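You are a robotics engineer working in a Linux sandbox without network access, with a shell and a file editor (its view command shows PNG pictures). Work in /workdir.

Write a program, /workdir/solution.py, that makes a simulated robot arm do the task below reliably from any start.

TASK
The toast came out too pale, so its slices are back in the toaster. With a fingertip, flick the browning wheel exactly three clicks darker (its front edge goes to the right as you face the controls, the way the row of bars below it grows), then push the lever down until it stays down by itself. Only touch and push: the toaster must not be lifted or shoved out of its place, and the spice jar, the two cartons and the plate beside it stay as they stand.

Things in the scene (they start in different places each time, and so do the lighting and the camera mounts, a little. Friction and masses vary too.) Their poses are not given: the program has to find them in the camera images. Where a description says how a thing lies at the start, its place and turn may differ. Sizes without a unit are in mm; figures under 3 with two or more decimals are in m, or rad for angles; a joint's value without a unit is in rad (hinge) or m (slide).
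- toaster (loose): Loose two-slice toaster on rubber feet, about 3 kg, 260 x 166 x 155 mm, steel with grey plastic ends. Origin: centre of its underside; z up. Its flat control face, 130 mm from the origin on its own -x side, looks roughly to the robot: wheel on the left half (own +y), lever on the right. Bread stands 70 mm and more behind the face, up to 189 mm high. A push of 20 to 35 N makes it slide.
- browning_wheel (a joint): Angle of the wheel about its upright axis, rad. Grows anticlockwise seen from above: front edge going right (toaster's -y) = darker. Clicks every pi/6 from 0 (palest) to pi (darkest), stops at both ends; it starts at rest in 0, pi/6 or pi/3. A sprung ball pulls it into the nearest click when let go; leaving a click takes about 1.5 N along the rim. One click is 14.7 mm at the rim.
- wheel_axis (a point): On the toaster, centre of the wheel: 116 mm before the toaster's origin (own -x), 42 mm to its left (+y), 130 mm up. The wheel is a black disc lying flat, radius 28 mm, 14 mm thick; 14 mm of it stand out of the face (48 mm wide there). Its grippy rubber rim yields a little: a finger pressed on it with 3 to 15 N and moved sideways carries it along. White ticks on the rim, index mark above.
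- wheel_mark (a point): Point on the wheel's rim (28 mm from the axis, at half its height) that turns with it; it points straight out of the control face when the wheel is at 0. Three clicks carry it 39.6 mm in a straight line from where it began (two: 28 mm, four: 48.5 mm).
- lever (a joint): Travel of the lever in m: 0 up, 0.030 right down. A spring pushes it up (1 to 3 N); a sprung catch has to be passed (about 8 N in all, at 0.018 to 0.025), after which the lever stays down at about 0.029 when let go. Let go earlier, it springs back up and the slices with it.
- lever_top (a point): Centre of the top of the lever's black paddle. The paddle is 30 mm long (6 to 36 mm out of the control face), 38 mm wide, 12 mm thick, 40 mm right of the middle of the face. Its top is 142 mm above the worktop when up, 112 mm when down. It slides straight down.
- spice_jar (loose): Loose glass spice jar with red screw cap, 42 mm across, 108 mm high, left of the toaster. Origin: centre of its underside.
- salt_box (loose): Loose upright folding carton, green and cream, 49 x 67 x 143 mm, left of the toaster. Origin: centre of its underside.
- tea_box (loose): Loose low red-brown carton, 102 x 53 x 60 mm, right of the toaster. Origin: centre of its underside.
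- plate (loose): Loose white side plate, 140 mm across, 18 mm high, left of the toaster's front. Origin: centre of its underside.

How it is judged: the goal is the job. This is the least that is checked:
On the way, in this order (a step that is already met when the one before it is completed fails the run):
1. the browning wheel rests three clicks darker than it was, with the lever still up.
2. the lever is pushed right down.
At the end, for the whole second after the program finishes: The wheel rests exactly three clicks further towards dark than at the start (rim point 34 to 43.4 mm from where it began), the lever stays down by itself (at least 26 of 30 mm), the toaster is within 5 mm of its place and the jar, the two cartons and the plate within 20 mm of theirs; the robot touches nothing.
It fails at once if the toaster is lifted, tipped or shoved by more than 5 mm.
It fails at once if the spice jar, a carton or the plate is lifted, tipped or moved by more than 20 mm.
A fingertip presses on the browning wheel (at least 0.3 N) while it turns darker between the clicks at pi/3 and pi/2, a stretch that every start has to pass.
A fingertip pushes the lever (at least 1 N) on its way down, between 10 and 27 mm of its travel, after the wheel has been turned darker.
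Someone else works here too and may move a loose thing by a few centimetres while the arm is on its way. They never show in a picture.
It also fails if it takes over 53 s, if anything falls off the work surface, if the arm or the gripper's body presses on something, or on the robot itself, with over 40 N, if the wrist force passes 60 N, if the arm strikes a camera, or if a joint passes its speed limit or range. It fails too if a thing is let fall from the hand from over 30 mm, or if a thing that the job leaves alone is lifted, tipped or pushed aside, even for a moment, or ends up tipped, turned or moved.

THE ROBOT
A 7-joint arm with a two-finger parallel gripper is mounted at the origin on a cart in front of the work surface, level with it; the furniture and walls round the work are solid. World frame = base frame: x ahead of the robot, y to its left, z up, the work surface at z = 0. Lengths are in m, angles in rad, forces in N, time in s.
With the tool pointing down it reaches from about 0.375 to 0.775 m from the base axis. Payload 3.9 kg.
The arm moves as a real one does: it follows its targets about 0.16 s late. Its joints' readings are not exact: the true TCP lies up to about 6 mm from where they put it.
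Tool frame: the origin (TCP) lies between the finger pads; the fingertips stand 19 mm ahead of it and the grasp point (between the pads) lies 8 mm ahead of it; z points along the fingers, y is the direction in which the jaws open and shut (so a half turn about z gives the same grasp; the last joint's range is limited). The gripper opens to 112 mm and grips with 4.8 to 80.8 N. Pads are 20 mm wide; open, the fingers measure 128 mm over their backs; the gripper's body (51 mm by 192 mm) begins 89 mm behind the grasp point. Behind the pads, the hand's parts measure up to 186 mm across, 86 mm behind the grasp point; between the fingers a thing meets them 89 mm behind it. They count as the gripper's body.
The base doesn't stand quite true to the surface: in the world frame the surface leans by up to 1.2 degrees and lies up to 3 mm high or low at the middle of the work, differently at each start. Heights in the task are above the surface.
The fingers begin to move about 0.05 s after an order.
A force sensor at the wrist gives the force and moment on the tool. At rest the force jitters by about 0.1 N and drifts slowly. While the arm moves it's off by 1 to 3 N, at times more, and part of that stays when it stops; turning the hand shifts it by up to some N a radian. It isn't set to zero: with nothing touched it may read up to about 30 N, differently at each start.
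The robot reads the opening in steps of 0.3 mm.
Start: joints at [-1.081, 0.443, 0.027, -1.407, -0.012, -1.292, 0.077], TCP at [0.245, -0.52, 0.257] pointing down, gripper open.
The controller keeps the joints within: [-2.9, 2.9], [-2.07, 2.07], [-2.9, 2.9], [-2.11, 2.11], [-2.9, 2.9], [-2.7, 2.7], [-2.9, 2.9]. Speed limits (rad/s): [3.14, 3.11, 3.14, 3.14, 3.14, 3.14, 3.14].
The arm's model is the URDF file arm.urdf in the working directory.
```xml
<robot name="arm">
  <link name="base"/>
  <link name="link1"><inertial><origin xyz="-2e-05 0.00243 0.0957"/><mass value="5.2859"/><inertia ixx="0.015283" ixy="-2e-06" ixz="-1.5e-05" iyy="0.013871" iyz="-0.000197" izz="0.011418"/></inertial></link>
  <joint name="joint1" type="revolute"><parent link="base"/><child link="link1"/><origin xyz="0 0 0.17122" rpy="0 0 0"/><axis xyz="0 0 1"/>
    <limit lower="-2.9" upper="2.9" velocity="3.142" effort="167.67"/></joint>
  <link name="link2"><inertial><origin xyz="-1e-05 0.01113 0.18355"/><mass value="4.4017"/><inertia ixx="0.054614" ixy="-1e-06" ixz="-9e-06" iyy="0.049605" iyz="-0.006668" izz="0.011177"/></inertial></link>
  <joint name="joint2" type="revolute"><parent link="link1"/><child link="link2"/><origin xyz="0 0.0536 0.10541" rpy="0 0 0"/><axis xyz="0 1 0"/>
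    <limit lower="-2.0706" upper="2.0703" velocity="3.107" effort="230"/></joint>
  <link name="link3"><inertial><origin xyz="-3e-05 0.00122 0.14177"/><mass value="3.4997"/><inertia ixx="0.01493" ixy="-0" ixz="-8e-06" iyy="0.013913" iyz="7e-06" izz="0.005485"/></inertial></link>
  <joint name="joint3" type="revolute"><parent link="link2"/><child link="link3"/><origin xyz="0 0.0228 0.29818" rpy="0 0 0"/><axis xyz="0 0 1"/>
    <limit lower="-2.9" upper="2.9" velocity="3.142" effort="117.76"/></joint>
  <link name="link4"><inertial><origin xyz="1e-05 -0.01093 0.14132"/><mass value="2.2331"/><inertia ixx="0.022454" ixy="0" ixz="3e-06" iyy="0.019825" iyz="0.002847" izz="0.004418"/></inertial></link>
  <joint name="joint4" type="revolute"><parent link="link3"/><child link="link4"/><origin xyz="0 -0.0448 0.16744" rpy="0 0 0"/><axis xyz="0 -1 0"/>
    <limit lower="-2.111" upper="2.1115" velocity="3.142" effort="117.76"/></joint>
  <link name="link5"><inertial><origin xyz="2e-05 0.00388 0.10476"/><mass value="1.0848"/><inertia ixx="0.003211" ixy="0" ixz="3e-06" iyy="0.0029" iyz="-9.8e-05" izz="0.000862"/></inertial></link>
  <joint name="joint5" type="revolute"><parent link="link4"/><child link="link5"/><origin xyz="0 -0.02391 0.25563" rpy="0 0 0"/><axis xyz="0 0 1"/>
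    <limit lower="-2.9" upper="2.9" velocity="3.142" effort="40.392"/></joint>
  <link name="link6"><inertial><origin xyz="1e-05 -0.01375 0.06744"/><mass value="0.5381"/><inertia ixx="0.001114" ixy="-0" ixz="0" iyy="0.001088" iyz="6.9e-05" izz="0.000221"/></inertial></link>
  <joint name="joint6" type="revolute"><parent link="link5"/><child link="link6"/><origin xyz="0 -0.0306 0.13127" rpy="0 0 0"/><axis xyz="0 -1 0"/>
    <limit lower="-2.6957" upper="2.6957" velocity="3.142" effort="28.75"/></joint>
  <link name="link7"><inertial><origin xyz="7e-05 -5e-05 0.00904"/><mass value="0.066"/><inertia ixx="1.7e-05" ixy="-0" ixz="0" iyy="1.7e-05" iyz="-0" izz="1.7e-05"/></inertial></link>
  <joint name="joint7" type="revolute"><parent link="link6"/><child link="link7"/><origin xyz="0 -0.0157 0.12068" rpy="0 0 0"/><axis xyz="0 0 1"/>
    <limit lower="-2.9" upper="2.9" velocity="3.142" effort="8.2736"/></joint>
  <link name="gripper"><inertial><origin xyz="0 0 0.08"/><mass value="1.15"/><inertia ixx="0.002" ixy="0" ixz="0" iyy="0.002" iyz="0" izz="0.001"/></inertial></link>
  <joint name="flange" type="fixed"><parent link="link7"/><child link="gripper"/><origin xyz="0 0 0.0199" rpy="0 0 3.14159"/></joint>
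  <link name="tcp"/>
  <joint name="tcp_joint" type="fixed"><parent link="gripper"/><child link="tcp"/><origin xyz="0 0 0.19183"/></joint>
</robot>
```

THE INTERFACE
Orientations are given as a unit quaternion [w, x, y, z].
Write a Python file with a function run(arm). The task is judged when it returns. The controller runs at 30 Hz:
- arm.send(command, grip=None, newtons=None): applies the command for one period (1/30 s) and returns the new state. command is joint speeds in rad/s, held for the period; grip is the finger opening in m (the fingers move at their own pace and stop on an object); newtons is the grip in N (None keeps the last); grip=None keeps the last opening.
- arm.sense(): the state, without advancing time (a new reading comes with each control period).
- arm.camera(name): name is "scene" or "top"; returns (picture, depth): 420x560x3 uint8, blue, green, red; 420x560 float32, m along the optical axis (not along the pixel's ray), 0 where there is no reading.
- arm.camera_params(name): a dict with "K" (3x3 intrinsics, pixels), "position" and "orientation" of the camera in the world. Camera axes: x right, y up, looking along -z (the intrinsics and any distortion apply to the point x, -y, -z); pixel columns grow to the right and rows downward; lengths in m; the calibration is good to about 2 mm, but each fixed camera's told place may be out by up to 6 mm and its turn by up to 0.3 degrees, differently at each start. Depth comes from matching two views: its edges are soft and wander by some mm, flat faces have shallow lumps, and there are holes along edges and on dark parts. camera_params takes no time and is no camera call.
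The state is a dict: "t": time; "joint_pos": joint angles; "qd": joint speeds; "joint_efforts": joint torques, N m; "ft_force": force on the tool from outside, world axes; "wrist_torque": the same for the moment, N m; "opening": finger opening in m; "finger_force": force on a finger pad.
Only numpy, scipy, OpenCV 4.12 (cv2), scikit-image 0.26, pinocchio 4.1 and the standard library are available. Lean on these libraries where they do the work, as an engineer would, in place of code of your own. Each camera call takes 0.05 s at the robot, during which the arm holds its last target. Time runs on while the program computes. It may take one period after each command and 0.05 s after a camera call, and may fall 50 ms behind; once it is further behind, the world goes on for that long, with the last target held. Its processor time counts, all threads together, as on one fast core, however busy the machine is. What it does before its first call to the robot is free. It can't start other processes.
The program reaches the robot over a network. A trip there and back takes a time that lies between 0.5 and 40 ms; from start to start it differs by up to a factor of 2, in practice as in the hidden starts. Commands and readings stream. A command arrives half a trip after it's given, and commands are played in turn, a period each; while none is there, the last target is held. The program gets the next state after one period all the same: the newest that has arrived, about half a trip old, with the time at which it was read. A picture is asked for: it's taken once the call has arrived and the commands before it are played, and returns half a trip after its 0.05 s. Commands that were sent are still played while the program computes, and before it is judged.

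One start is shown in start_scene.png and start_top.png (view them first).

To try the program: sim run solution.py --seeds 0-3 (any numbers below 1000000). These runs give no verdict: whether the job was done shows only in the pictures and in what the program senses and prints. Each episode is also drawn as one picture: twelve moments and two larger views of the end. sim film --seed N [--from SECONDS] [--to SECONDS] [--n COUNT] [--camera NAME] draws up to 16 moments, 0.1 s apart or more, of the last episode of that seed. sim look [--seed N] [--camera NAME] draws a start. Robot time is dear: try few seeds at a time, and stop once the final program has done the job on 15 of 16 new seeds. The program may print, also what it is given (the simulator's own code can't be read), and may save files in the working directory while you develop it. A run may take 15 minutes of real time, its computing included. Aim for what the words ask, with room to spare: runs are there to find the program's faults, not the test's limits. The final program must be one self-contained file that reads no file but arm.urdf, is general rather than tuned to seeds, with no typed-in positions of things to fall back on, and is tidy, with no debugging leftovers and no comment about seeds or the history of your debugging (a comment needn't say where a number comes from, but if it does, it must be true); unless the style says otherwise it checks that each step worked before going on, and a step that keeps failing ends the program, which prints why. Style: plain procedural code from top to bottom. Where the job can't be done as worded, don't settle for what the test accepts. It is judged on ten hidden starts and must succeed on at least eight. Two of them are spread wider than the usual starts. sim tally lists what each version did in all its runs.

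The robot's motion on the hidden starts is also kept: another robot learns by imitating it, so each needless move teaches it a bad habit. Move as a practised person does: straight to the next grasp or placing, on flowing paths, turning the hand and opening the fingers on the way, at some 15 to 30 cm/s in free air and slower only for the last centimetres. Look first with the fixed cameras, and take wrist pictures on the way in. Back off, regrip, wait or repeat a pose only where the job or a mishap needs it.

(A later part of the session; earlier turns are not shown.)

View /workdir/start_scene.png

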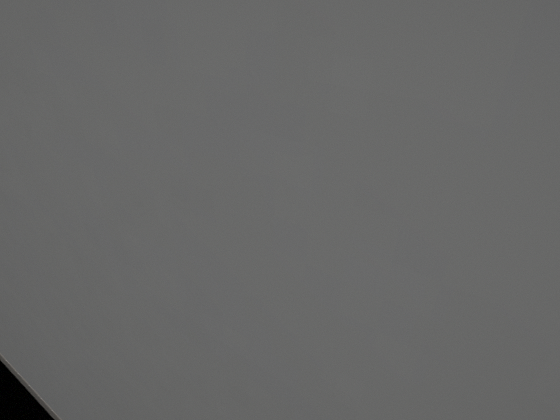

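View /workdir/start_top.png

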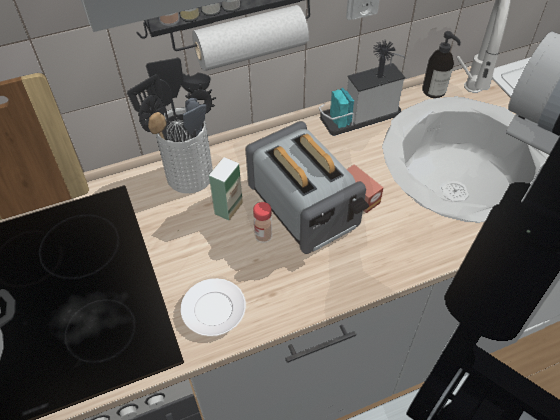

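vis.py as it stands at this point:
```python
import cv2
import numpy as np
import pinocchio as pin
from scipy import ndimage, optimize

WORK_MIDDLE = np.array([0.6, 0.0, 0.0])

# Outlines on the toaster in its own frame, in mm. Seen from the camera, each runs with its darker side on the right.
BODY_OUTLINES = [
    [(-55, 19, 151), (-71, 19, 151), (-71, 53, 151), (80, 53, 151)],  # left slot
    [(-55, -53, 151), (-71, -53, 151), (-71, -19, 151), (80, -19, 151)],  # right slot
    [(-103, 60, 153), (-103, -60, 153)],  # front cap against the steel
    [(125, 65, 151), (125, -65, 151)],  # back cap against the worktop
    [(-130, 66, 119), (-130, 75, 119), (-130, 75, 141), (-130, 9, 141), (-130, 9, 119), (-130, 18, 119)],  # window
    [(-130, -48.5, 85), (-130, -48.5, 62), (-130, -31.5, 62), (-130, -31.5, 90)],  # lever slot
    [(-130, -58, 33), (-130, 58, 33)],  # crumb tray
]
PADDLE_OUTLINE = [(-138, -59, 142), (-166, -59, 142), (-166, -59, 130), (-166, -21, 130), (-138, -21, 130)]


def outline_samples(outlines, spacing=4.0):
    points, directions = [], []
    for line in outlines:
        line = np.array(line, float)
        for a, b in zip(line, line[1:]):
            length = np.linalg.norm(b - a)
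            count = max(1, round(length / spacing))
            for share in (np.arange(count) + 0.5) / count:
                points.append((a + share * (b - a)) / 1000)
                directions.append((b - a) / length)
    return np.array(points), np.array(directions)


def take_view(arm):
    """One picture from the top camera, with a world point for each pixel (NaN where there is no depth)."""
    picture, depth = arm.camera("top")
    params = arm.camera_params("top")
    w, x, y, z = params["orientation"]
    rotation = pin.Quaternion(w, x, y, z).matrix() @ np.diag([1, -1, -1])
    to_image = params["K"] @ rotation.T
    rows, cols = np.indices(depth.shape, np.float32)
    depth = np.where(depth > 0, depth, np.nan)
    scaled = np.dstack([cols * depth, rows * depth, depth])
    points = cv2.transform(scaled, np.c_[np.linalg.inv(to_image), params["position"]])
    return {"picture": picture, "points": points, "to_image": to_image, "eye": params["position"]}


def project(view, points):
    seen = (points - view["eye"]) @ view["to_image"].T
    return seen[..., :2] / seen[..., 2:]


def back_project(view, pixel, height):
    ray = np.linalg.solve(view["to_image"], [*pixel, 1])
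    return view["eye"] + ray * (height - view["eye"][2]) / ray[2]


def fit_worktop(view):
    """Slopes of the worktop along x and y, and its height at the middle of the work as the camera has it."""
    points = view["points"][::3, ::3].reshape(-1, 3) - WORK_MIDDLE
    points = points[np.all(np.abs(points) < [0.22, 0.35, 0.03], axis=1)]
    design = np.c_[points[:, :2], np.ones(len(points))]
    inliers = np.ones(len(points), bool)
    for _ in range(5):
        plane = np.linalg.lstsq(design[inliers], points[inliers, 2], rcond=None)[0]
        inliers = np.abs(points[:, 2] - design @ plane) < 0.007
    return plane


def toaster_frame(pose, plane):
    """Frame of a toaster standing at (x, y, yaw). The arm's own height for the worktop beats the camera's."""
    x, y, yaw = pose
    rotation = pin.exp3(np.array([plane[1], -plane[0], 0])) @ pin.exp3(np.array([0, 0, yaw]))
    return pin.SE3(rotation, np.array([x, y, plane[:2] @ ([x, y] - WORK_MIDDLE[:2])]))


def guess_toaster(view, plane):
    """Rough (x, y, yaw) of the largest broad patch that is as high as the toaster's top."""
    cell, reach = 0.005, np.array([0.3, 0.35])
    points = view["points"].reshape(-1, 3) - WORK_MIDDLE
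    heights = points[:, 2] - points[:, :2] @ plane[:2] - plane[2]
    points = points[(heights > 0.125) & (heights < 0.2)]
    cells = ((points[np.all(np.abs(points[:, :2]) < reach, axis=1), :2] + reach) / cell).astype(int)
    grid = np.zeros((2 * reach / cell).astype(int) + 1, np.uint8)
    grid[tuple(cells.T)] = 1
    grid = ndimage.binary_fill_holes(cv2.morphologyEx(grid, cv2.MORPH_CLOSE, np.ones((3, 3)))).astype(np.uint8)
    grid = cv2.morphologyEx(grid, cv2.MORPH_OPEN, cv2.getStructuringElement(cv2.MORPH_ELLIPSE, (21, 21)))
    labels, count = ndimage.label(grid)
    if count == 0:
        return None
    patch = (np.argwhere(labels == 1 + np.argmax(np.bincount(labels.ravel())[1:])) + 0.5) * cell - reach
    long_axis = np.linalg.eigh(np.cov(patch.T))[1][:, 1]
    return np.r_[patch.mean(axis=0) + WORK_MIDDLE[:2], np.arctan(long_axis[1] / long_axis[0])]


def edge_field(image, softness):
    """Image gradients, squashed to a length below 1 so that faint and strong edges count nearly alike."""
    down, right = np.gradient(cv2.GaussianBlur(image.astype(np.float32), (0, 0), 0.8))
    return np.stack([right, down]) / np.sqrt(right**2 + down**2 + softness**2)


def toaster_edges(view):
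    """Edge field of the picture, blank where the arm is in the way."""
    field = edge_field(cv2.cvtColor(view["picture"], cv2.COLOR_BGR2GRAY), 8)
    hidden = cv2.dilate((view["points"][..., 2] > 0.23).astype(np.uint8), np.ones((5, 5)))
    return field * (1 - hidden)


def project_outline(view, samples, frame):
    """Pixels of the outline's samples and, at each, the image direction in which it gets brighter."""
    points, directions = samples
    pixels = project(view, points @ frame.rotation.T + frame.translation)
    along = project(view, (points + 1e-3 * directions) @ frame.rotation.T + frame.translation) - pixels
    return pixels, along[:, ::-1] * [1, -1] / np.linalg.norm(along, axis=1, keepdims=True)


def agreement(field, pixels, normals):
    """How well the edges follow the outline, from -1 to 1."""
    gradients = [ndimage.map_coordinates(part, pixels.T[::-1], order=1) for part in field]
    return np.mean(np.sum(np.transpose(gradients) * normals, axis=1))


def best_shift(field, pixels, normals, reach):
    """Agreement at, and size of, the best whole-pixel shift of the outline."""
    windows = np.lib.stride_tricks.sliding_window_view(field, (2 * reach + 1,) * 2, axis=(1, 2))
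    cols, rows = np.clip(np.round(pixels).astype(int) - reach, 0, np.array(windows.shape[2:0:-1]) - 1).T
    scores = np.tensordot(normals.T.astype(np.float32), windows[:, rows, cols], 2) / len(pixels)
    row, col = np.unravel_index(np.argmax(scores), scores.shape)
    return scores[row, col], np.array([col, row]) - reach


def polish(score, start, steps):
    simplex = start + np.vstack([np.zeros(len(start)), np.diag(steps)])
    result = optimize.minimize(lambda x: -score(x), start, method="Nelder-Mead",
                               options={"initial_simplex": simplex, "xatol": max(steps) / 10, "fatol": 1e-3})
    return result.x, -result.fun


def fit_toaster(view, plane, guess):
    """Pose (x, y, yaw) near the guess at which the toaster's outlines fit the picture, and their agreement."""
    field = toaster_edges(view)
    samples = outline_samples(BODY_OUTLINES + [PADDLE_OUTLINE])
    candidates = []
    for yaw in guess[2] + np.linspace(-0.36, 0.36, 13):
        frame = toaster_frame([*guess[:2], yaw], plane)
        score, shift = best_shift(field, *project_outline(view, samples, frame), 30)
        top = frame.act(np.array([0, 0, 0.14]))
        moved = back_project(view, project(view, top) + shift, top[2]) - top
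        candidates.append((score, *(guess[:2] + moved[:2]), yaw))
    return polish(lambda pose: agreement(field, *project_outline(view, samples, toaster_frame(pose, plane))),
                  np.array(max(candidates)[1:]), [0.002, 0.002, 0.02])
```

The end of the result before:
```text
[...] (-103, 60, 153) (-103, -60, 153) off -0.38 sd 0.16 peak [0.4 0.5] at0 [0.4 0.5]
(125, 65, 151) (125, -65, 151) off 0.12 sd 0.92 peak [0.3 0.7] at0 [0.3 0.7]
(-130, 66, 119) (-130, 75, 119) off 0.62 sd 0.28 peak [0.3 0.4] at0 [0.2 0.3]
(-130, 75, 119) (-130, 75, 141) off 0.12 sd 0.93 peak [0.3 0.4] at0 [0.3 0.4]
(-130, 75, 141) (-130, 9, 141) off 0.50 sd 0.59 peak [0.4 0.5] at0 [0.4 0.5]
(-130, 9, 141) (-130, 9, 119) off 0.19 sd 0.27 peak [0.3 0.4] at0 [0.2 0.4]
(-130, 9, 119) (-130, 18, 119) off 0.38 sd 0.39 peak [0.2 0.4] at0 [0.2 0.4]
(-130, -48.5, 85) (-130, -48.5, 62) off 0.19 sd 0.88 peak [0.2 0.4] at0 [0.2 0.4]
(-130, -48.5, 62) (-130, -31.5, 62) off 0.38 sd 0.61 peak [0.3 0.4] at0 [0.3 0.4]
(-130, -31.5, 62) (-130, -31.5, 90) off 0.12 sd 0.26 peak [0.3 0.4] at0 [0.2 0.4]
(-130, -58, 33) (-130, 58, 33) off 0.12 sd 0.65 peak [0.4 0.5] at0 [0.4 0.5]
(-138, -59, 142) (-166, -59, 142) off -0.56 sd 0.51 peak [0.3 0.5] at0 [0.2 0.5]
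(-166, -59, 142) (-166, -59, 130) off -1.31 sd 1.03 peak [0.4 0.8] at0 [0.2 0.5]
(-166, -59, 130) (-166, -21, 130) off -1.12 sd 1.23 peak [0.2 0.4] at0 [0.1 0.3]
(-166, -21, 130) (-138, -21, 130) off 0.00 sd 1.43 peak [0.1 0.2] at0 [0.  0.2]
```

```bash
cd /workdir; python3 - <<'E'
s=open('vis.py').read()
s=s.replace('''[(-55, 19, 151), (-71, 19, 151), (-71, 53, 151), (80, 53, 151)]''','[(-55, 17.5, 152), (-72, 17.5, 152), (-72, 53.5, 152), (80, 53.5, 152)]')
s=s.replace('''[(-55, -53, 151), (-71, -53, 151), (-71, -19, 151), (80, -19, 151)]''','[(-55, -54.5, 152), (-72, -54.5, 152), (-72, -18.5, 152), (80, -18.5, 152)]')
s=s.replace('(-138, -59, 142), (-166, -59, 142), (-166, -59, 130), (-166, -21, 130), (-138, -21, 130)','(-138, -58, 141), (-164, -58, 141), (-164, -58, 131), (-164, -22, 131), (-138, -22, 131)')
open('vis.py','w').write(s)
E
cat > ctl.py <<'E'


PERIOD = 1 / 30
MODEL = pin.buildModelFromUrdf("arm.urdf")
TCP = MODEL.frames[MODEL.getFrameId("tcp")]
TIP = MODEL.addFrame(pin.Frame("tip", TCP.parentJoint, TCP.placement * pin.SE3(np.eye(3), np.array([0, 0, 0.019])), pin.OP_FRAME))
DATA = MODEL.createData()
PAD_OUTLINE = [(-10, -3, -28), (-10, -3, 0), (-10, 3, 0), (-10, 3, -28)]
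LEAN = 0.12
ELBOW = 0.75
WHEEL_AXIS = np.array([-0.116, 0.042, 0.130])
WHEEL_RADIUS = 0.028
CLICK = np.pi / 6
LOG = {}

class Failure(Exception):
    pass

def tip_frame(joints):
    pin.framesForwardKinematics(MODEL, DATA, joints)
    return DATA.oMf[TIP].copy()

def step(robot):
    joints = robot["joints"].copy()
    low = np.maximum(MODEL.lowerPositionLimit + 0.04, joints - 2.0 * PERIOD)
    high = np.minimum(MODEL.upperPositionLimit - 0.04, joints + 2.0 * PERIOD)
    weights = np.array([3000] * 3 + [100] * 3 + [3])
    for _ in range(2):
        frame = tip_frame(joints)
        error = np.r_[robot["tip"] - frame.translation, pin.log3(robot["hand"] @ frame.rotation.T), robot["elbow"] - joints[2]]
        jacobian = np.vstack([pin.computeFrameJacobian(MODEL, DATA, joints, TIP, pin.LOCAL_WORLD_ALIGNED), np.eye(7)[2]])
        joints += optimize.lsq_linear(weights[:, None] * jacobian, weights * error, (low - joints, high - joints), method="bvls").x
    robot["state"] = robot["arm"].send((joints - robot["joints"]) / PERIOD, grip=0.0, newtons=40)
    robot["joints"] = joints

def force(robot):
    return robot["state"]["ft_force"] - robot["tare"]

def felt_tip(robot):
    return tip_frame(robot["state"]["joint_pos"]).translation

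def glide(robot, controls, speed, end_speed=0.0, hand=None, elbow=None):
    curve = interpolate.BPoly(np.array([robot["tip"], *controls])[:, None], [0, 1])(np.linspace(0, 1, 100))
    lengths = np.r_[0, np.cumsum(np.linalg.norm(np.diff(curve, axis=0), axis=1))]
    hand0, elbow0 = robot["hand"], robot["elbow"]
    turn = np.zeros(3) if hand is None else pin.log3(hand @ hand0.T)
    swing = 0 if elbow is None else elbow - elbow0
    done, pace = 0.0, 0.0
    while done < lengths[-1]:
        pace = min(pace + 0.7 * PERIOD, speed, np.sqrt(end_speed**2 + 2 * 0.5 * (lengths[-1] - done)))
        done = min(done + pace * PERIOD, lengths[-1])
        share = np.sin(np.pi / 2 * done / lengths[-1]) ** 2
        robot["tip"] = np.array([np.interp(done, lengths, axis) for axis in curve.T])
        robot["hand"] = pin.exp3(share * turn) @ hand0
        robot["elbow"] = elbow0 + share * swing
        step(robot)

def pad_offset(view, frame):
    blue, green, red = cv2.split(view["picture"].astype(np.float32))
    field = edge_field(-(red - 2*green + blue) / (red + green + blue + 30), 0.05)
    pixels, normals = project_outline(view, outline_samples([PAD_OUTLINE], 2.0), frame)
    _, shift = best_shift(field, pixels, normals, 10)
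    shift, score = polish(lambda s: agreement(field, pixels + s, normals), shift.astype(float), [0.6, 0.6])
    tip = frame.translation
    return tip - back_project(view, project(view, tip) + shift, tip[2]), score

def hand_for(toaster):
    return toaster.rotation @ pin.exp3(np.array([0, LEAN, 0])) @ np.diag([1, -1, -1])

def rim_contact(angle):
    flat = 0.008 / WHEEL_RADIUS
    round_corner = angle - np.clip(angle, -flat, flat)
    outward = np.array([-np.cos(round_corner), -np.sin(round_corner), 0])
    tip = WHEEL_AXIS + WHEEL_RADIUS * (outward + [0, round_corner - angle, 0]) + [-0.012, 0, -0.010]
    return tip, outward

def run(arm):
    state = arm.sense()
    frame = tip_frame(state["joint_pos"])
    robot = dict(arm=arm, state=state, joints=state["joint_pos"].copy(), tip=frame.translation, hand=frame.rotation, elbow=state["joint_pos"][2], tare=state["ft_force"])
    view = take_view(arm)
    plane = fit_worktop(view)
    pose, score = fit_toaster(view, plane, guess_toaster(view, plane))
    print(pose.round(4), score)
    toaster = toaster_frame(pose, plane)
    start, outward = rim_contact(-1.5 * CLICK)
    hover = start + 0.025 * outward + [0, 0, 0.06]
    mid = robot["tip"] + 0.3 * (toaster.act(hover) - robot["tip"])
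    mid[:2] *= np.linalg.norm(robot["tip"][:2]) / np.linalg.norm(mid[:2])
    glide(robot, [mid + [0, 0, 0.02], toaster.act(hover + [0, -0.12, 0.06]), toaster.act(hover)], 0.3, hand=hand_for(toaster), elbow=ELBOW)
    for _ in range(4):
        step(robot)
    view = take_view(arm)
    step(robot)
    offset, pscore = pad_offset(view, tip_frame(robot["state"]["joint_pos"]))
    pose, score = fit_toaster(view, plane, pose)
    print(pose.round(4), score, 'pad', offset.round(4), pscore)
    step(robot)
    robot["tare"] = robot["state"]["ft_force"]
    toaster = toaster_frame(pose, plane)
    toaster.translation += offset
    LOG.update(toaster=toaster.homogeneous, tare=robot["tare"], plane=plane, pose=pose, t0=robot["state"]["t"])
    glide(robot, [toaster.act(start + 0.024 * outward + [0, 0, 0.01]), toaster.act(start + 0.02 * outward), toaster.act(start + 0.004 * outward)], 0.15, 0.02, hand=hand_for(toaster))
    gap = 0.004
    while force(robot) @ toaster.rotation @ outward < 2:
        gap -= 0.02 * PERIOD
        if gap < -0.016:
            print("no wheel"); return
        robot["tip"] = toaster.act(start + gap * outward)
        step(robot)
    print('touch', gap, (toaster.actInv(felt_tip(robot)) - start).round(4))
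    LOG['t1'] = robot["state"]["t"]
    for _ in range(4):
        step(robot)
    angle, rate = -1.5 * CLICK, 0
    push = gap * outward
    while angle < 1.5 * CLICK:
        rate = min(rate + 4 * PERIOD, 0.8)
        angle += rate * PERIOD
        tip, outward = rim_contact(angle)
        gap += 0.0012 * (force(robot) @ toaster.rotation @ outward - 7) * PERIOD
        robot["tip"] = toaster.act(tip + gap * outward)
        step(robot)
    for _ in range(8):
        step(robot)
    LOG['t2'] = robot["state"]["t"]
    lever = np.array([-0.154, -0.04, 0.142])
    here = toaster.actInv(robot["tip"])
    glide(robot, [toaster.act(p) for p in (here + 0.025 * outward, here + 0.02 * outward * [1,0,0] + [0, 0, 0.07], lever + [0, 0, 0.06], lever + [0, 0, 0.005])], 0.15, 0.04)
    LOG['t3'] = robot["state"]["t"]
    depth = -0.005
    while depth < 0.045 and force(robot)[2] < 13:
        depth += (0.04 if depth < 0.024 else 0.015) * PERIOD
        robot["tip"] = toaster.act(lever - [0, 0, depth])
        step(robot)
    glide(robot, [toaster.act(lever + [-0.005, 0, 0.02]), toaster.act(lever + [-0.02, 0, 0.05])], 0.15)
    for _ in range(4):
        step(robot)
    take_view(arm)
E
cat > wrap.py <<'E'


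_run = run
def run(arm):
    import pickle
    class A:
        def __init__(s): s.log=[]; s.pics=[]; s.q=None; s.st=None
        def sense(s):
            s.st=arm.sense()
            if s.q is None: s.q=s.st['joint_pos'].copy()
            return s.st
        def send(s,c,**k):
            s.st=arm.send(c,**k); s.q=s.q+np.array(c)/30; s.log.append((s.q,s.st)); return s.st
        def camera(s,n):
            r=arm.camera(n); s.pics.append((r,len(s.log))); return r
        def camera_params(s,n): return arm.camera_params(n)
    a=A();p=arm.camera_params('top');k='%05d'%(abs(p['position'][0])*1e5);print('id',k)
    try: _run(a)
    finally: pickle.dump((a.log,a.pics,p,globals().get('LOG')),open(f'logs/{k}.pkl','wb'))
E
mkdir -p logs; sed -i 's/from scipy import ndimage/from scipy import interpolate, ndimage/' vis.py; cat vis.py ctl.py > base.py; cat base.py wrap.py > dev.py; sim run dev.py --seeds 0,2
```

```text
seed 0: ran (10.85 s, 0.36 s of it while the program computed)
  peaks (forces smoothed over 0.04 s; joint_speed as a share of its limit): {'wrist_N': 14.0, 'joint_speed': 0.18}
  printed:
    id 13402
    [ 0.6578 -0.0509  0.0054] 0.8631382403145366
    [ 0.6578 -0.0507  0.0041] 0.4416527674491152 pad [-0.0106  0.0043  0.    ] 0.3813967145059723
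    touch -0.010666666666666665 [ 0.0071 -0.0034  0.0004]
seed 2: ran (11.87 s, 0.25 s of it while the program computed)
  peaks (forces smoothed over 0.04 s; joint_speed as a share of its limit): {'wrist_N': 23.73, 'joint_speed': 0.16}
  printed:
    id 15246
    [ 0.6017  0.0366 -0.2312] 0.9092065899398942
    [ 0.6019  0.0384 -0.2274] 0.41237142592125564 pad [-0.0137  0.0022  0.    ] 0.40608356350581126
    touch -0.012666666666666663 [ 0.009  -0.0043  0.0004]
seed 0 drawn, picture: /workdir/pics/film_26_0.png
seed 2 drawn, picture: /workdir/pics/film_26_2.png
2 run
```

```bash
cd /workdir; sed -i 's/^PAD_OUTLINE = .*/PAD_OUTLINE = [(-10, 3, -28), (-10, 3, 0), (-10, -3, 0), (-10, -3, -28)]/' ctl.py; cat vis.py ctl.py > base.py; cat base.py wrap.py > dev.py
cat > an.py <<'E'
import pickle,sys
from base import *
class A:
    def __init__(s,*d):s.d=d
    def camera(s,n):return s.d[0]
    def camera_params(s,n):return s.d[1]
def plot(series,w=800,h=260):
    im=np.full((h,w,3),255,np.uint8);xs=np.concatenate([s[0] for s in series]);ys=np.concatenate([s[1] for s in series])
    x0,x1,y0,y1=xs.min(),xs.max(),ys.min(),ys.max()
    T=lambda x,y:np.c_[30+(x-x0)/(x1-x0)*(w-40),h-20-(y-y0)/(y1-y0)*(h-30)].astype(np.int32)
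    def tk(a,b):
        st=min((s for s in(.1,.2,.5,1,2,5,10,20,50) if (b-a)/s<16));return np.arange(np.ceil(a/st)*st,b,st)
    for x in tk(x0,x1):
        u=T(x,y0)[0,0];im[:,u]=225;cv2.putText(im,'%g'%round(x,2),(u-8,h-4),0,.35,0)
    for y in tk(y0,y1):
        v=T(x0,y)[0,1];im[v]=225;cv2.putText(im,'%g'%round(y,2),(0,v+3),0,.35,0)
    for (x,y),c in zip(series,[(0,0,255),(0,150,0),(255,0,0),(0,160,200),(200,0,200),(0,0,0)]):cv2.polylines(im,[T(x,y)],False,c,1,cv2.LINE_AA)
    return im
if __name__=='__main__':
  cols=[]
  for k in sys.argv[1:]:
    log,pics,p,L=pickle.load(open(f'logs/{k}.pkl','rb'));T=pin.SE3(L['toaster'])
    t=np.array([s['t'] for q,s in log]);F=np.array([(s['ft_force']-L['tare'])@T.rotation for q,s in log])
    X=np.array([T.actInv(tip_frame(s['joint_pos']).translation) for q,s in log])*1e3;C=np.array([T.actInv(tip_frame(q).translation) for q,s in log])*1e3
    o=[]
    for pic,i in pics[1:3]:
        v=take_view(A(pic,p));fr=tip_frame(log[min(i,len(log)-1)][1]['joint_pos']);off,sc=pad_offset(v,fr);print(off,sc)
        u,w=project(v,fr.translation).astype(int);z=cv2.resize(pic[0][w-50:w+50,u-50:u+50],None,fx=4,fy=4,interpolation=cv2.INTER_CUBIC)
        fr.translation-=off
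        for a in project_outline(v,outline_samples([PAD_OUTLINE]),fr)[0]:cv2.circle(z,((a-[u-50.5,w-50.5])*4).astype(int),1,(0,255,0))
        o.append(z)
    m=(t>L['t0'])&(t<L['t3']);m2=(t>L['t1'])&(t<L['t2']);m3=t>L['t3']-.3
    cols.append(np.vstack([np.hstack(o),plot([(t[m],F[m,i]) for i in range(3)]),plot([(-X[m2,1],F[m2,i]) for i in range(3)]),plot([(-X[m2,1],X[m2,0]),(-C[m2,1],C[m2,0])]),plot([(142-X[m3,2],F[m3,2]),(142-C[m3,2],F[m3,2])])]))
  cv2.imwrite('v.png',np.hstack(cols))
E
python3 an.py 13402 15246
```

View /workdir/v.png

```text
[-3.42234733e-03  7.47566265e-03  2.77555756e-17] 0.8348031783382573
[-2.38705196e-03  5.61546158e-03 -1.38777878e-16] 0.7892681460523236
[-6.12141828e-03  5.96425522e-03  2.77555756e-17] 0.8619795610405911
[-4.48254823e-03  4.43107398e-03  8.32667268e-17] 0.8569651846313335
```

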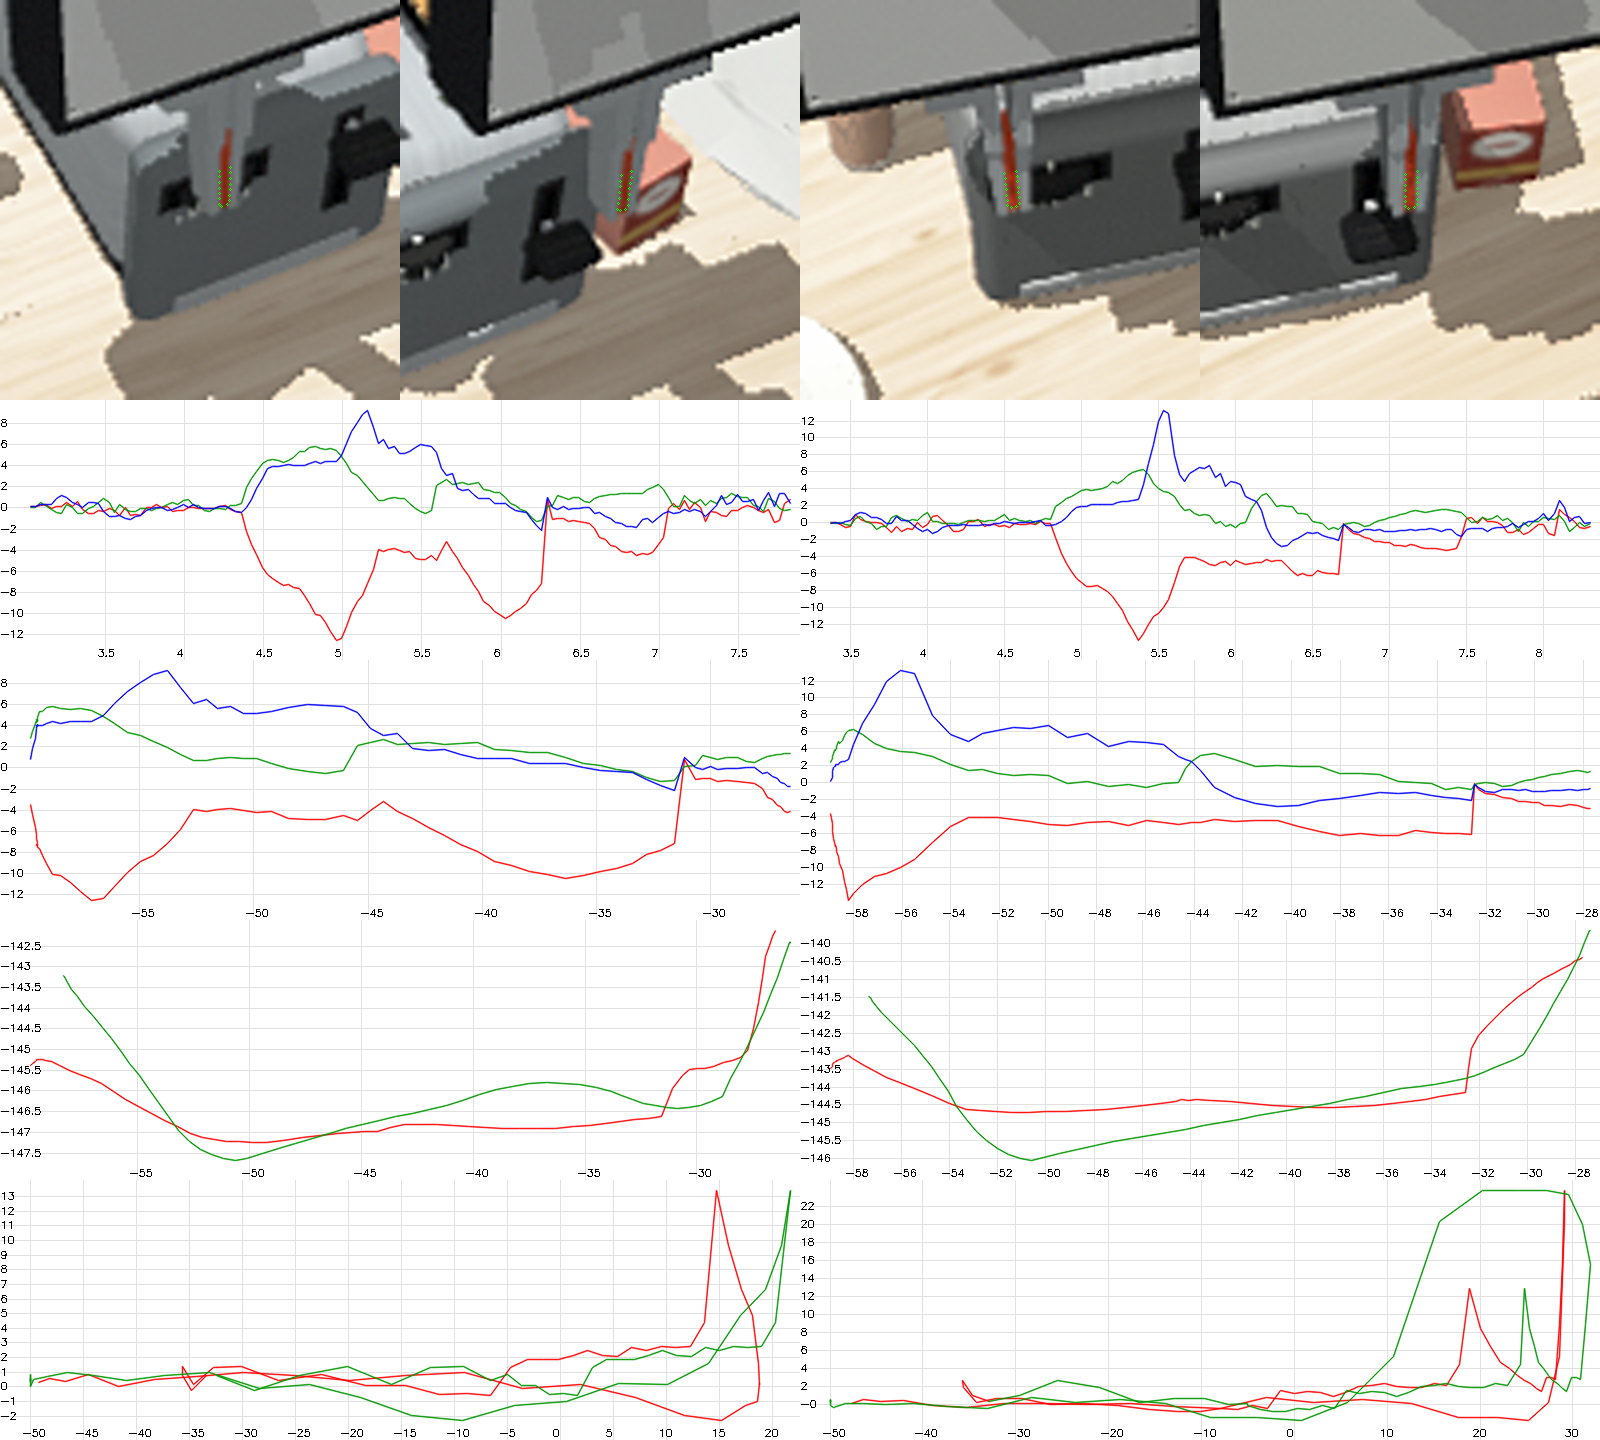

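```bash
cd /workdir; sed -i 's/force(robot)\[2\] < 13/(force(robot)[2] < 8 or 0.142 - toaster.actInv(felt_tip(robot))[2] < 0.024)/' ctl.py; cat vis.py ctl.py > base.py; cat base.py wrap.py > dev.py; sim run dev.py --seeds 0,2; python3 an.py 13402 15246
cat > pr.py <<'E'
from an import *
np.set_printoptions(suppress=True,linewidth=200)
log,pics,p,L=pickle.load(open(f'logs/{sys.argv[1]}.pkl','rb'));T=pin.SE3(L['toaster'])
m0=[s for q,s in log if s['t']<=L['t0']][-1]['wrist_torque']
for q,s in log:
    if L['t1']-.3<s['t']<L['t2']+.3:
        F=(s['ft_force']-L['tare'])@T.rotation;M=(s['wrist_torque']-m0)@T.rotation
        print('%.2f'%s['t'],(T.actInv(tip_frame(q).translation)*1e3).round(1),(T.actInv(tip_frame(s['joint_pos']).translation)*1e3).round(1),F.round(1),M.round(2),s['opening'],round(s['finger_force'],1))
E
python3 pr.py 13402
```

View /workdir/v.png

```text
seed 0: ran (10.87 s, 0.22 s of it while the program computed)
  peaks (forces smoothed over 0.04 s; joint_speed as a share of its limit): {'wrist_N': 21.96, 'joint_speed': 0.18}
  printed:
    id 13402
    [ 0.6578 -0.0509  0.0054] 0.8631382403145366
    [ 0.6578 -0.0507  0.0041] 0.4416527674491152 pad [-0.0034  0.0075  0.    ] 0.8348031783382573
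    touch -0.007333333333333334 [ 0.0043 -0.0009  0.0004]
seed 2: ran (11.59 s, 0.14 s of it while the program computed)
  peaks (forces smoothed over 0.04 s; joint_speed as a share of its limit): {'wrist_N': 26.31, 'joint_speed': 0.16}
  printed:
    id 15246
    [ 0.6017  0.0366 -0.2312] 0.9092065899398942
    [ 0.6019  0.0384 -0.2274] 0.41237142592125564 pad [-0.0061  0.006   0.    ] 0.8619795610405911
    touch -0.010666666666666665 [ 0.0071 -0.003   0.0003]
seed 0 drawn, picture: /workdir/pics/film_28_0.png
seed 2 drawn, picture: /workdir/pics/film_28_2.png
2 run
[-3.42234733e-03  7.47566265e-03  2.77555756e-17] 0.8348031783382573
[-1.93536964e-03  5.54807045e-03 -2.77555756e-17] 0.8006842545089844
[-6.12141828e-03  5.96425522e-03  2.77555756e-17] 0.8619795610405911
[-3.81656901e-03  3.19342943e-03 -5.55111512e-17] 0.8666240666962304
3.96 [-150.8   62.5  120. ] [-152.7   66.8  120. ] [-0.2  0.7  0. ] [0.04 0.   0.  ] 0.000522 0.0
3.99 [-150.2   62.1  120. ] [-151.6   66.5  120.1] [0.1 0.8 0.1] [ 0.02 -0.03  0.01] 0.000522 0.0
4.03 [-149.7   61.8  120. ] [-150.9   65.9  120.3] [-0.2  0.7  0.1] [ 0.02 -0.01  0.  ] 0.000522 0.0
4.06 [-149.1   61.5  120. ] [-150.4   65.3  120.4] [-0.1  0.3  0.4] [ 0.01  0.   -0.  ] 0.000522 0.0
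4.09 [-148.5   61.2  120. ] [-150.    64.6  120.4] [-0.1  0.2  0. ] [0.01 0.   0.  ] 0.000522 0.0
4.12 [-147.9   60.9  120. ] [-149.5   64.   120.5] [-0.1 -0.1 -0.1] [ 0.03  0.03 -0.01] 0.000522 0.1
4.16 [-147.3   60.5  120. ] [-149.    63.4  120.5] [-0.5  0.3 -0. ] [ 0.15  0.11 -0.02] 0.000522 0.4
4.19 [-146.7   60.2  120. ] [-148.6   63.   120.4] [-1.   1.2  0. ] [ 0.27  0.22 -0.03] 0.000522 0.8
4.22 [-146.1   59.9  120. ] [-148.3   62.5  120.4] [-1.4  1.8  0.2] [ 0.38  0.32 -0.05] 0.000522 1.1
4.26 [-146.1   59.9  120. ] [-148.    62.1  120.3] [-1.8  2.2  0.3] [ 0.48  0.44 -0.06] 0.000522 1.5
4.29 [-146.1   59.9  120. ] [-147.6   61.8  120.3] [-2.7  2.9  0.2] [ 0.57  0.55 -0.08] 0.000522 1.8
4.33 [-146.1   59.9  120. ] [-147.3   61.4  120.2] [-3.1  3.1  0.2] [ 0.63  0.63 -0.07] 0.000522 2.0
4.36 [-146.1   59.9  120. ] [-147.1   61.2  120.2] [-3.2  3.3  0. ] [ 0.66  0.68 -0.08] 0.000522 2.2
4.39 [-146.1   59.8  120. ] [-146.8   60.9  120.1] [-3.5  3.5  0.2] [ 0.68  0.69 -0.08] 0.000522 2.2
4.42 [-146.1   59.6  120. ] [-146.7   60.8  120.1] [-3.6  3.6  0.1] [ 0.7   0.71 -0.09] 0.000522 2.3
4.46 [-146.1   59.3  120. ] [-146.5   60.6  120.1] [-3.4  3.7  0. ] [ 0.73  0.73 -0.09] 0.000522 2.3
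4.49 [-146.2   58.9  120. ] [-146.4   60.4  120.2] [-3.6  3.9 -0.1] [ 0.76  0.74 -0.1 ] 0.000522 2.4
4.53 [-146.3   58.5  120. ] [-146.3   60.3  120.2] [-3.6  4.2  0.1] [ 0.82  0.74 -0.1 ] 0.000522 2.5
4.56 [-146.5   58.   120. ] [-146.2   60.1  120.2] [-3.4  4.5  0. ] [ 0.86  0.76 -0.11] 0.000522 2.6
4.59 [-146.6   57.4  120. ] [-146.2   59.8  120.2] [-3.7  4.9 -0.2] [ 0.98  0.78 -0.12] 0.000522 2.8
4.62 [-146.7   56.9  120. ] [-146.2   59.6  120.2] [-4.1  5.2 -0.2] [ 1.09  0.83 -0.12] 0.000522 3.1
4.66 [-146.9   56.4  120. ] [-146.7   59.6  120.3] [-12.2  11.2   3.4] [ 2.36  2.6  -0.28] 0.000522 8.0
4.69 [-147.3   56.   120. ] [-147.4   59.3  120.4] [-11.9   8.9   3. ] [ 1.92  2.52 -0.25] 0.000522 7.3
4.72 [-147.7   55.5  120. ] [-147.8   59.1  120.5] [-14.   10.5   5. ] [ 2.11  3.06 -0.29] 0.000522 8.7
4.76 [-148.2   55.1  120. ] [-148.    58.7  120.6] [-14.2   9.6   6.1] [ 1.99  3.09 -0.29] 0.000522 8.8
4.79 [-148.7   54.6  120. ] [-148.1   58.2  120.6] [-14.7   9.8   7. ] [ 2.01  3.18 -0.29] 0.000522 9.1
4.83 [-149.2   54.1  120. ] [-148.    57.8  120.6] [-13.7   9.9   6.5] [ 1.99  3.   -0.29] 0.000522 8.7
4.86 [-149.6   53.6  120. ] [-148.    57.3  120.6] [-13.    9.9   6.6] [ 2.03  2.9  -0.29] 0.000522 8.5
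4.89 [-150.    53.1  120. ] [-148.3   56.7  120.5] [-13.2   9.6   9. ] [ 1.9   2.95 -0.29] 0.000522 8.6
4.92 [-150.4   52.5  120. ] [-148.7   56.   120.3] [-12.7   8.6  12. ] [ 1.66  2.89 -0.26] 0.000522 8.3
4.96 [-150.7   52.   120. ] [-149.1   55.4  120.1] [-12.5   7.7  14.4] [ 1.46  2.86 -0.24] 0.000522 8.1
4.99 [-151.    51.4  120. ] [-149.4   54.6  119.9] [-11.8   6.9  16.7] [ 1.31  2.85 -0.23] 0.000522 8.0
5.03 [-151.2   50.8  120. ] [-149.8   53.9  119.8] [-11.8   6.3  18.2] [ 1.13  2.82 -0.21] 0.000522 7.9
5.06 [-151.4   50.1  120. ] [-150.1   53.1  119.8] [-11.2   5.4  17.7] [ 0.98  2.7  -0.19] 0.000522 7.5
5.09 [-151.6   49.4  120. ] [-150.4   52.4  119.8] [-10.6   4.6  16.5] [ 0.79  2.5  -0.17] 0.000522 6.8
5.12 [-151.7   48.7  120. ] [-150.7   51.6  119.8] [-10.1   3.7  15.2] [ 0.63  2.25 -0.14] 0.000522 6.0
5.16 [-151.8   47.9  120. ] [-151.    50.8  119.8] [-9.   2.7 13.8] [ 0.49  2.03 -0.12] 0.000522 5.4
5.19 [-151.9   47.2  120. ] [-151.2   50.   119.8] [-7.9  1.7  9.5] [ 0.37  1.76 -0.1 ] 0.000522 4.6
5.22 [-151.9   46.4  120. ] [-151.4   49.2  119.6] [-7.2  1.8 10.8] [ 0.3   1.73 -0.09] 0.000522 4.5
5.26 [-152.    45.7  120. ] [-151.6   48.5  119.6] [-7.2  1.3 11.5] [ 0.2   1.71 -0.09] 0.000522 4.4
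5.29 [-152.   45.  120.] [-151.7   47.7  119.6] [-7.1  1.  11.2] [ 0.14  1.7  -0.07] 0.000522 4.4
5.33 [-152.    44.2  120. ] [-151.8   46.9  119.6] [-7.4  1.  11. ] [ 0.07  1.73 -0.07] 0.000522 4.4
5.36 [-152.    43.5  120. ] [-151.9   46.1  119.6] [-7.2  0.8 11.4] [ 0.01  1.69 -0.06] 0.000522 4.3
5.39 [-152.    42.7  120. ] [-152.    45.4  119.6] [-6.7  0.6  8.3] [-0.03  1.54 -0.06] 0.000522 3.9
5.42 [-152.   42.  120.] [-152.1   44.6  119.5] [-6.9  0.2  8.7] [-0.04  1.55 -0.05] 0.000522 3.9
5.46 [-152.    41.2  120. ] [-152.    44.1  119.5] [-7.4  2.3 10. ] [ 0.44  1.66 -0.09] 0.000522 4.2
5.49 [-152.    40.5  120. ] [-152.    43.5  119.5] [-7.3  2.9 10.9] [ 0.52  1.71 -0.1 ] 0.000522 4.4
5.53 [-152.    39.7  120. ] [-152.1   42.8  119.4] [-7.   1.7  8.2] [ 0.33  1.56 -0.08] 0.000522 3.9
5.56 [-152.   39.  120.] [-152.1   42.1  119.5] [-6.7  2.6  8.4] [ 0.42  1.55 -0.09] 0.000522 3.9
5.59 [-152.    38.2  120. ] [-152.    41.4  119.5] [-6.7  2.   8.4] [ 0.29  1.45 -0.07] 0.000522 3.7
5.62 [-152.    37.5  120. ] [-152.    40.8  119.4] [-6.9  2.   6.2] [ 0.29  1.5  -0.06] 0.000522 3.8
5.66 [-152.    36.7  120. ] [-152.    40.1  119.4] [-6.   1.6  6.4] [ 0.21  1.39 -0.05] 0.000522 3.5
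5.69 [-151.9   36.   120. ] [-151.9   39.4  119.5] [-6.   1.1  6.5] [ 0.18  1.36 -0.04] 0.000522 3.4
5.72 [-151.9   35.2  120. ] [-151.9   38.7  119.5] [-5.3  0.8  5.8] [ 0.16  1.24 -0.04] 0.000522 3.1
5.76 [-151.8   34.5  120. ] [-151.8   38.   119.5] [-5.2  0.8  4.9] [ 0.14  1.18 -0.03] 0.000522 2.9
5.79 [-151.8   33.8  120. ] [-151.8   37.4  119.4] [-4.7  0.7  2.5] [ 0.18  1.04 -0.01] 0.000522 2.6
5.83 [-151.6   33.2  120. ] [-151.8   36.7  119.4] [-5.6  1.3  2.3] [ 0.25  1.21 -0.01] 0.000522 3.0
5.86 [-151.6   32.5  120. ] [-151.8   36.   119.4] [-5.9  1.4  2.1] [ 0.25  1.26 -0.  ] 0.000522 3.1
5.89 [-151.5   31.9  120. ] [-151.8   35.4  119.4] [-6.3  1.1  2.2] [0.23 1.31 0.  ] 0.000522 3.3
5.92 [-151.4   31.3  120. ] [-151.8   34.7  119.4] [-6.8  1.4  2.1] [0.24 1.48 0.01] 0.000522 3.6
5.96 [-151.3   30.7  120. ] [-151.8   34.   119.4] [-8.   1.2  1.3] [0.2  1.7  0.03] 0.000522 4.1
5.99 [-151.2   30.   120. ] [-151.9   33.3  119.5] [-8.6  1.3  1.2] [0.17 1.85 0.03] 0.000522 4.5
6.03 [-151.1   29.4  120. ] [-151.9   32.7  119.5] [-9.5  1.1  1.3] [0.13 1.98 0.04] 0.000522 4.8
6.06 [-151.1   28.8  120. ] [-151.9   32.   119.5] [-9.9  0.7  1. ] [0.07 2.08 0.06] 0.000522 5.0
6.09 [-151.    28.1  120. ] [-151.9   31.3  119.5] [-10.2   0.5   0.7] [0.02 2.15 0.06] 0.000522 5.2
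6.12 [-151.    27.5  120. ] [-151.9   30.7  119.5] [-10.7   0.2   0.7] [-0.04  2.19  0.08] 0.000522 5.3
6.16 [-150.9   26.9  120. ] [-151.9   30.   119.5] [-10.8  -0.1   0.7] [-0.09  2.21  0.09] 0.000522 5.3
6.19 [-150.8   26.2  120. ] [-151.8   29.4  119.5] [-10.6   1.2   0.5] [0.23 2.18 0.05] 0.000522 5.3
6.22 [-150.7   25.6  120. ] [-151.8   28.9  119.5] [-10.2   2.2   0.4] [0.47 2.09 0.03] 0.000522 5.0
6.26 [-150.5   24.9  120. ] [-151.8   28.4  119.5] [-9.7  2.1  0.3] [0.42 1.95 0.03] 0.000522 4.7
6.29 [-150.3   24.3  120. ] [-151.8   27.9  119.5] [-8.9  1.8  0.3] [0.39 1.79 0.03] 0.000522 4.3
6.33 [-150.1   23.7  120. ] [-151.8   27.3  119.6] [-8.5  1.8  0.4] [0.33 1.7  0.03] 0.000522 4.1
6.36 [-149.8   23.2  120. ] [-151.7   26.5  119.6] [-8.   1.4 -0.6] [0.25 1.64 0.04] 0.000522 3.9
6.39 [-149.5   22.6  120. ] [-151.6   25.8  119.6] [-7.7  1.  -1.2] [0.17 1.57 0.04] 0.000522 3.7
6.42 [-149.1   22.   120. ] [-151.5   25.1  119.6] [-7.5  0.3 -0.9] [ 0.03  0.77 -0.  ] 0.000522 0.3
6.46 [-149.1   22.   120. ] [-150.9   24.1  119.8] [-2.3  0.3 -0.1] [0.05 0.3  0.01] 0.000522 0.4
6.49 [-149.1   22.   120. ] [-150.6   23.4  120. ] [-1.8  0.4 -0.1] [0.08 0.26 0.01] 0.000522 0.5
6.53 [-149.1   22.   120. ] [-150.4   23.   120.1] [-1.7  0.4 -0.4] [0.13 0.26 0.  ] 0.000522 0.5
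6.56 [-149.1   22.   120. ] [-150.2   22.7  120.2] [-1.7  0.6 -0.4] [ 0.15  0.27 -0.  ] 0.000522 0.6
6.59 [-149.1   22.   120. ] [-150.1   22.6  120.3] [-1.6  1.  -0.4] [0.15 0.29 0.  ] 0.000522 0.6
6.62 [-149.1   22.   120. ] [-149.8   22.5  120.3] [-2.   0.9 -0.2] [0.15 0.36 0.  ] 0.000522 0.8
6.66 [-149.1   22.   120. ] [-149.7   22.5  120.3] [-1.8  1.1 -0.2] [0.15 0.38 0.  ] 0.000522 0.8
6.69 [-149.1   22.   120. ] [-149.5   22.5  120.3] [-1.9  1.  -0.2] [0.15 0.4  0.01] 0.000522 0.9
6.72 [-149.8   21.7  120. ] [-149.4   22.6  120.3] [-2.   0.9 -0.2] [0.14 0.43 0.01] 0.000522 0.9
6.76 [-151.1   20.9  120.3] [-149.4   22.6  120.3] [-2.4  0.9 -0.1] [0.13 0.46 0.01] 0.000522 1.0
6.79 [-153.1   19.9  121. ] [-149.2   22.6  120.3] [-2.6  1.4 -0.3] [0.18 0.51 0.  ] 0.000522 1.1
6.83 [-155.4   18.7  122.7] [-149.    22.4  120.2] [-2.6  1.5 -0.2] [0.23 0.55 0.  ] 0.000522 1.2
6.86 [-157.7   17.5  125.6] [-148.8   21.8  120.2] [-2.4  1.4 -0.6] [ 0.2  0.5 -0. ] 0.000522 1.1
6.89 [-159.7   16.2  129.6] [-148.8   20.9  120.5] [-0.3  0.9 -0.3] [ 0.13  0.12 -0.  ] 0.000522 0.4
6.92 [-161.2   14.9  134.2] [-149.5   19.8  121.3] [ 0.5  0.2 -0.4] [-0.03 -0.1   0.  ] 0.000522 0.0
6.96 [-162.2   13.6  138.9] [-150.9   19.   122.8] [-0.2 -0.2 -0.8] [-0.03 -0.01  0.01] 0.000522 0.0
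```

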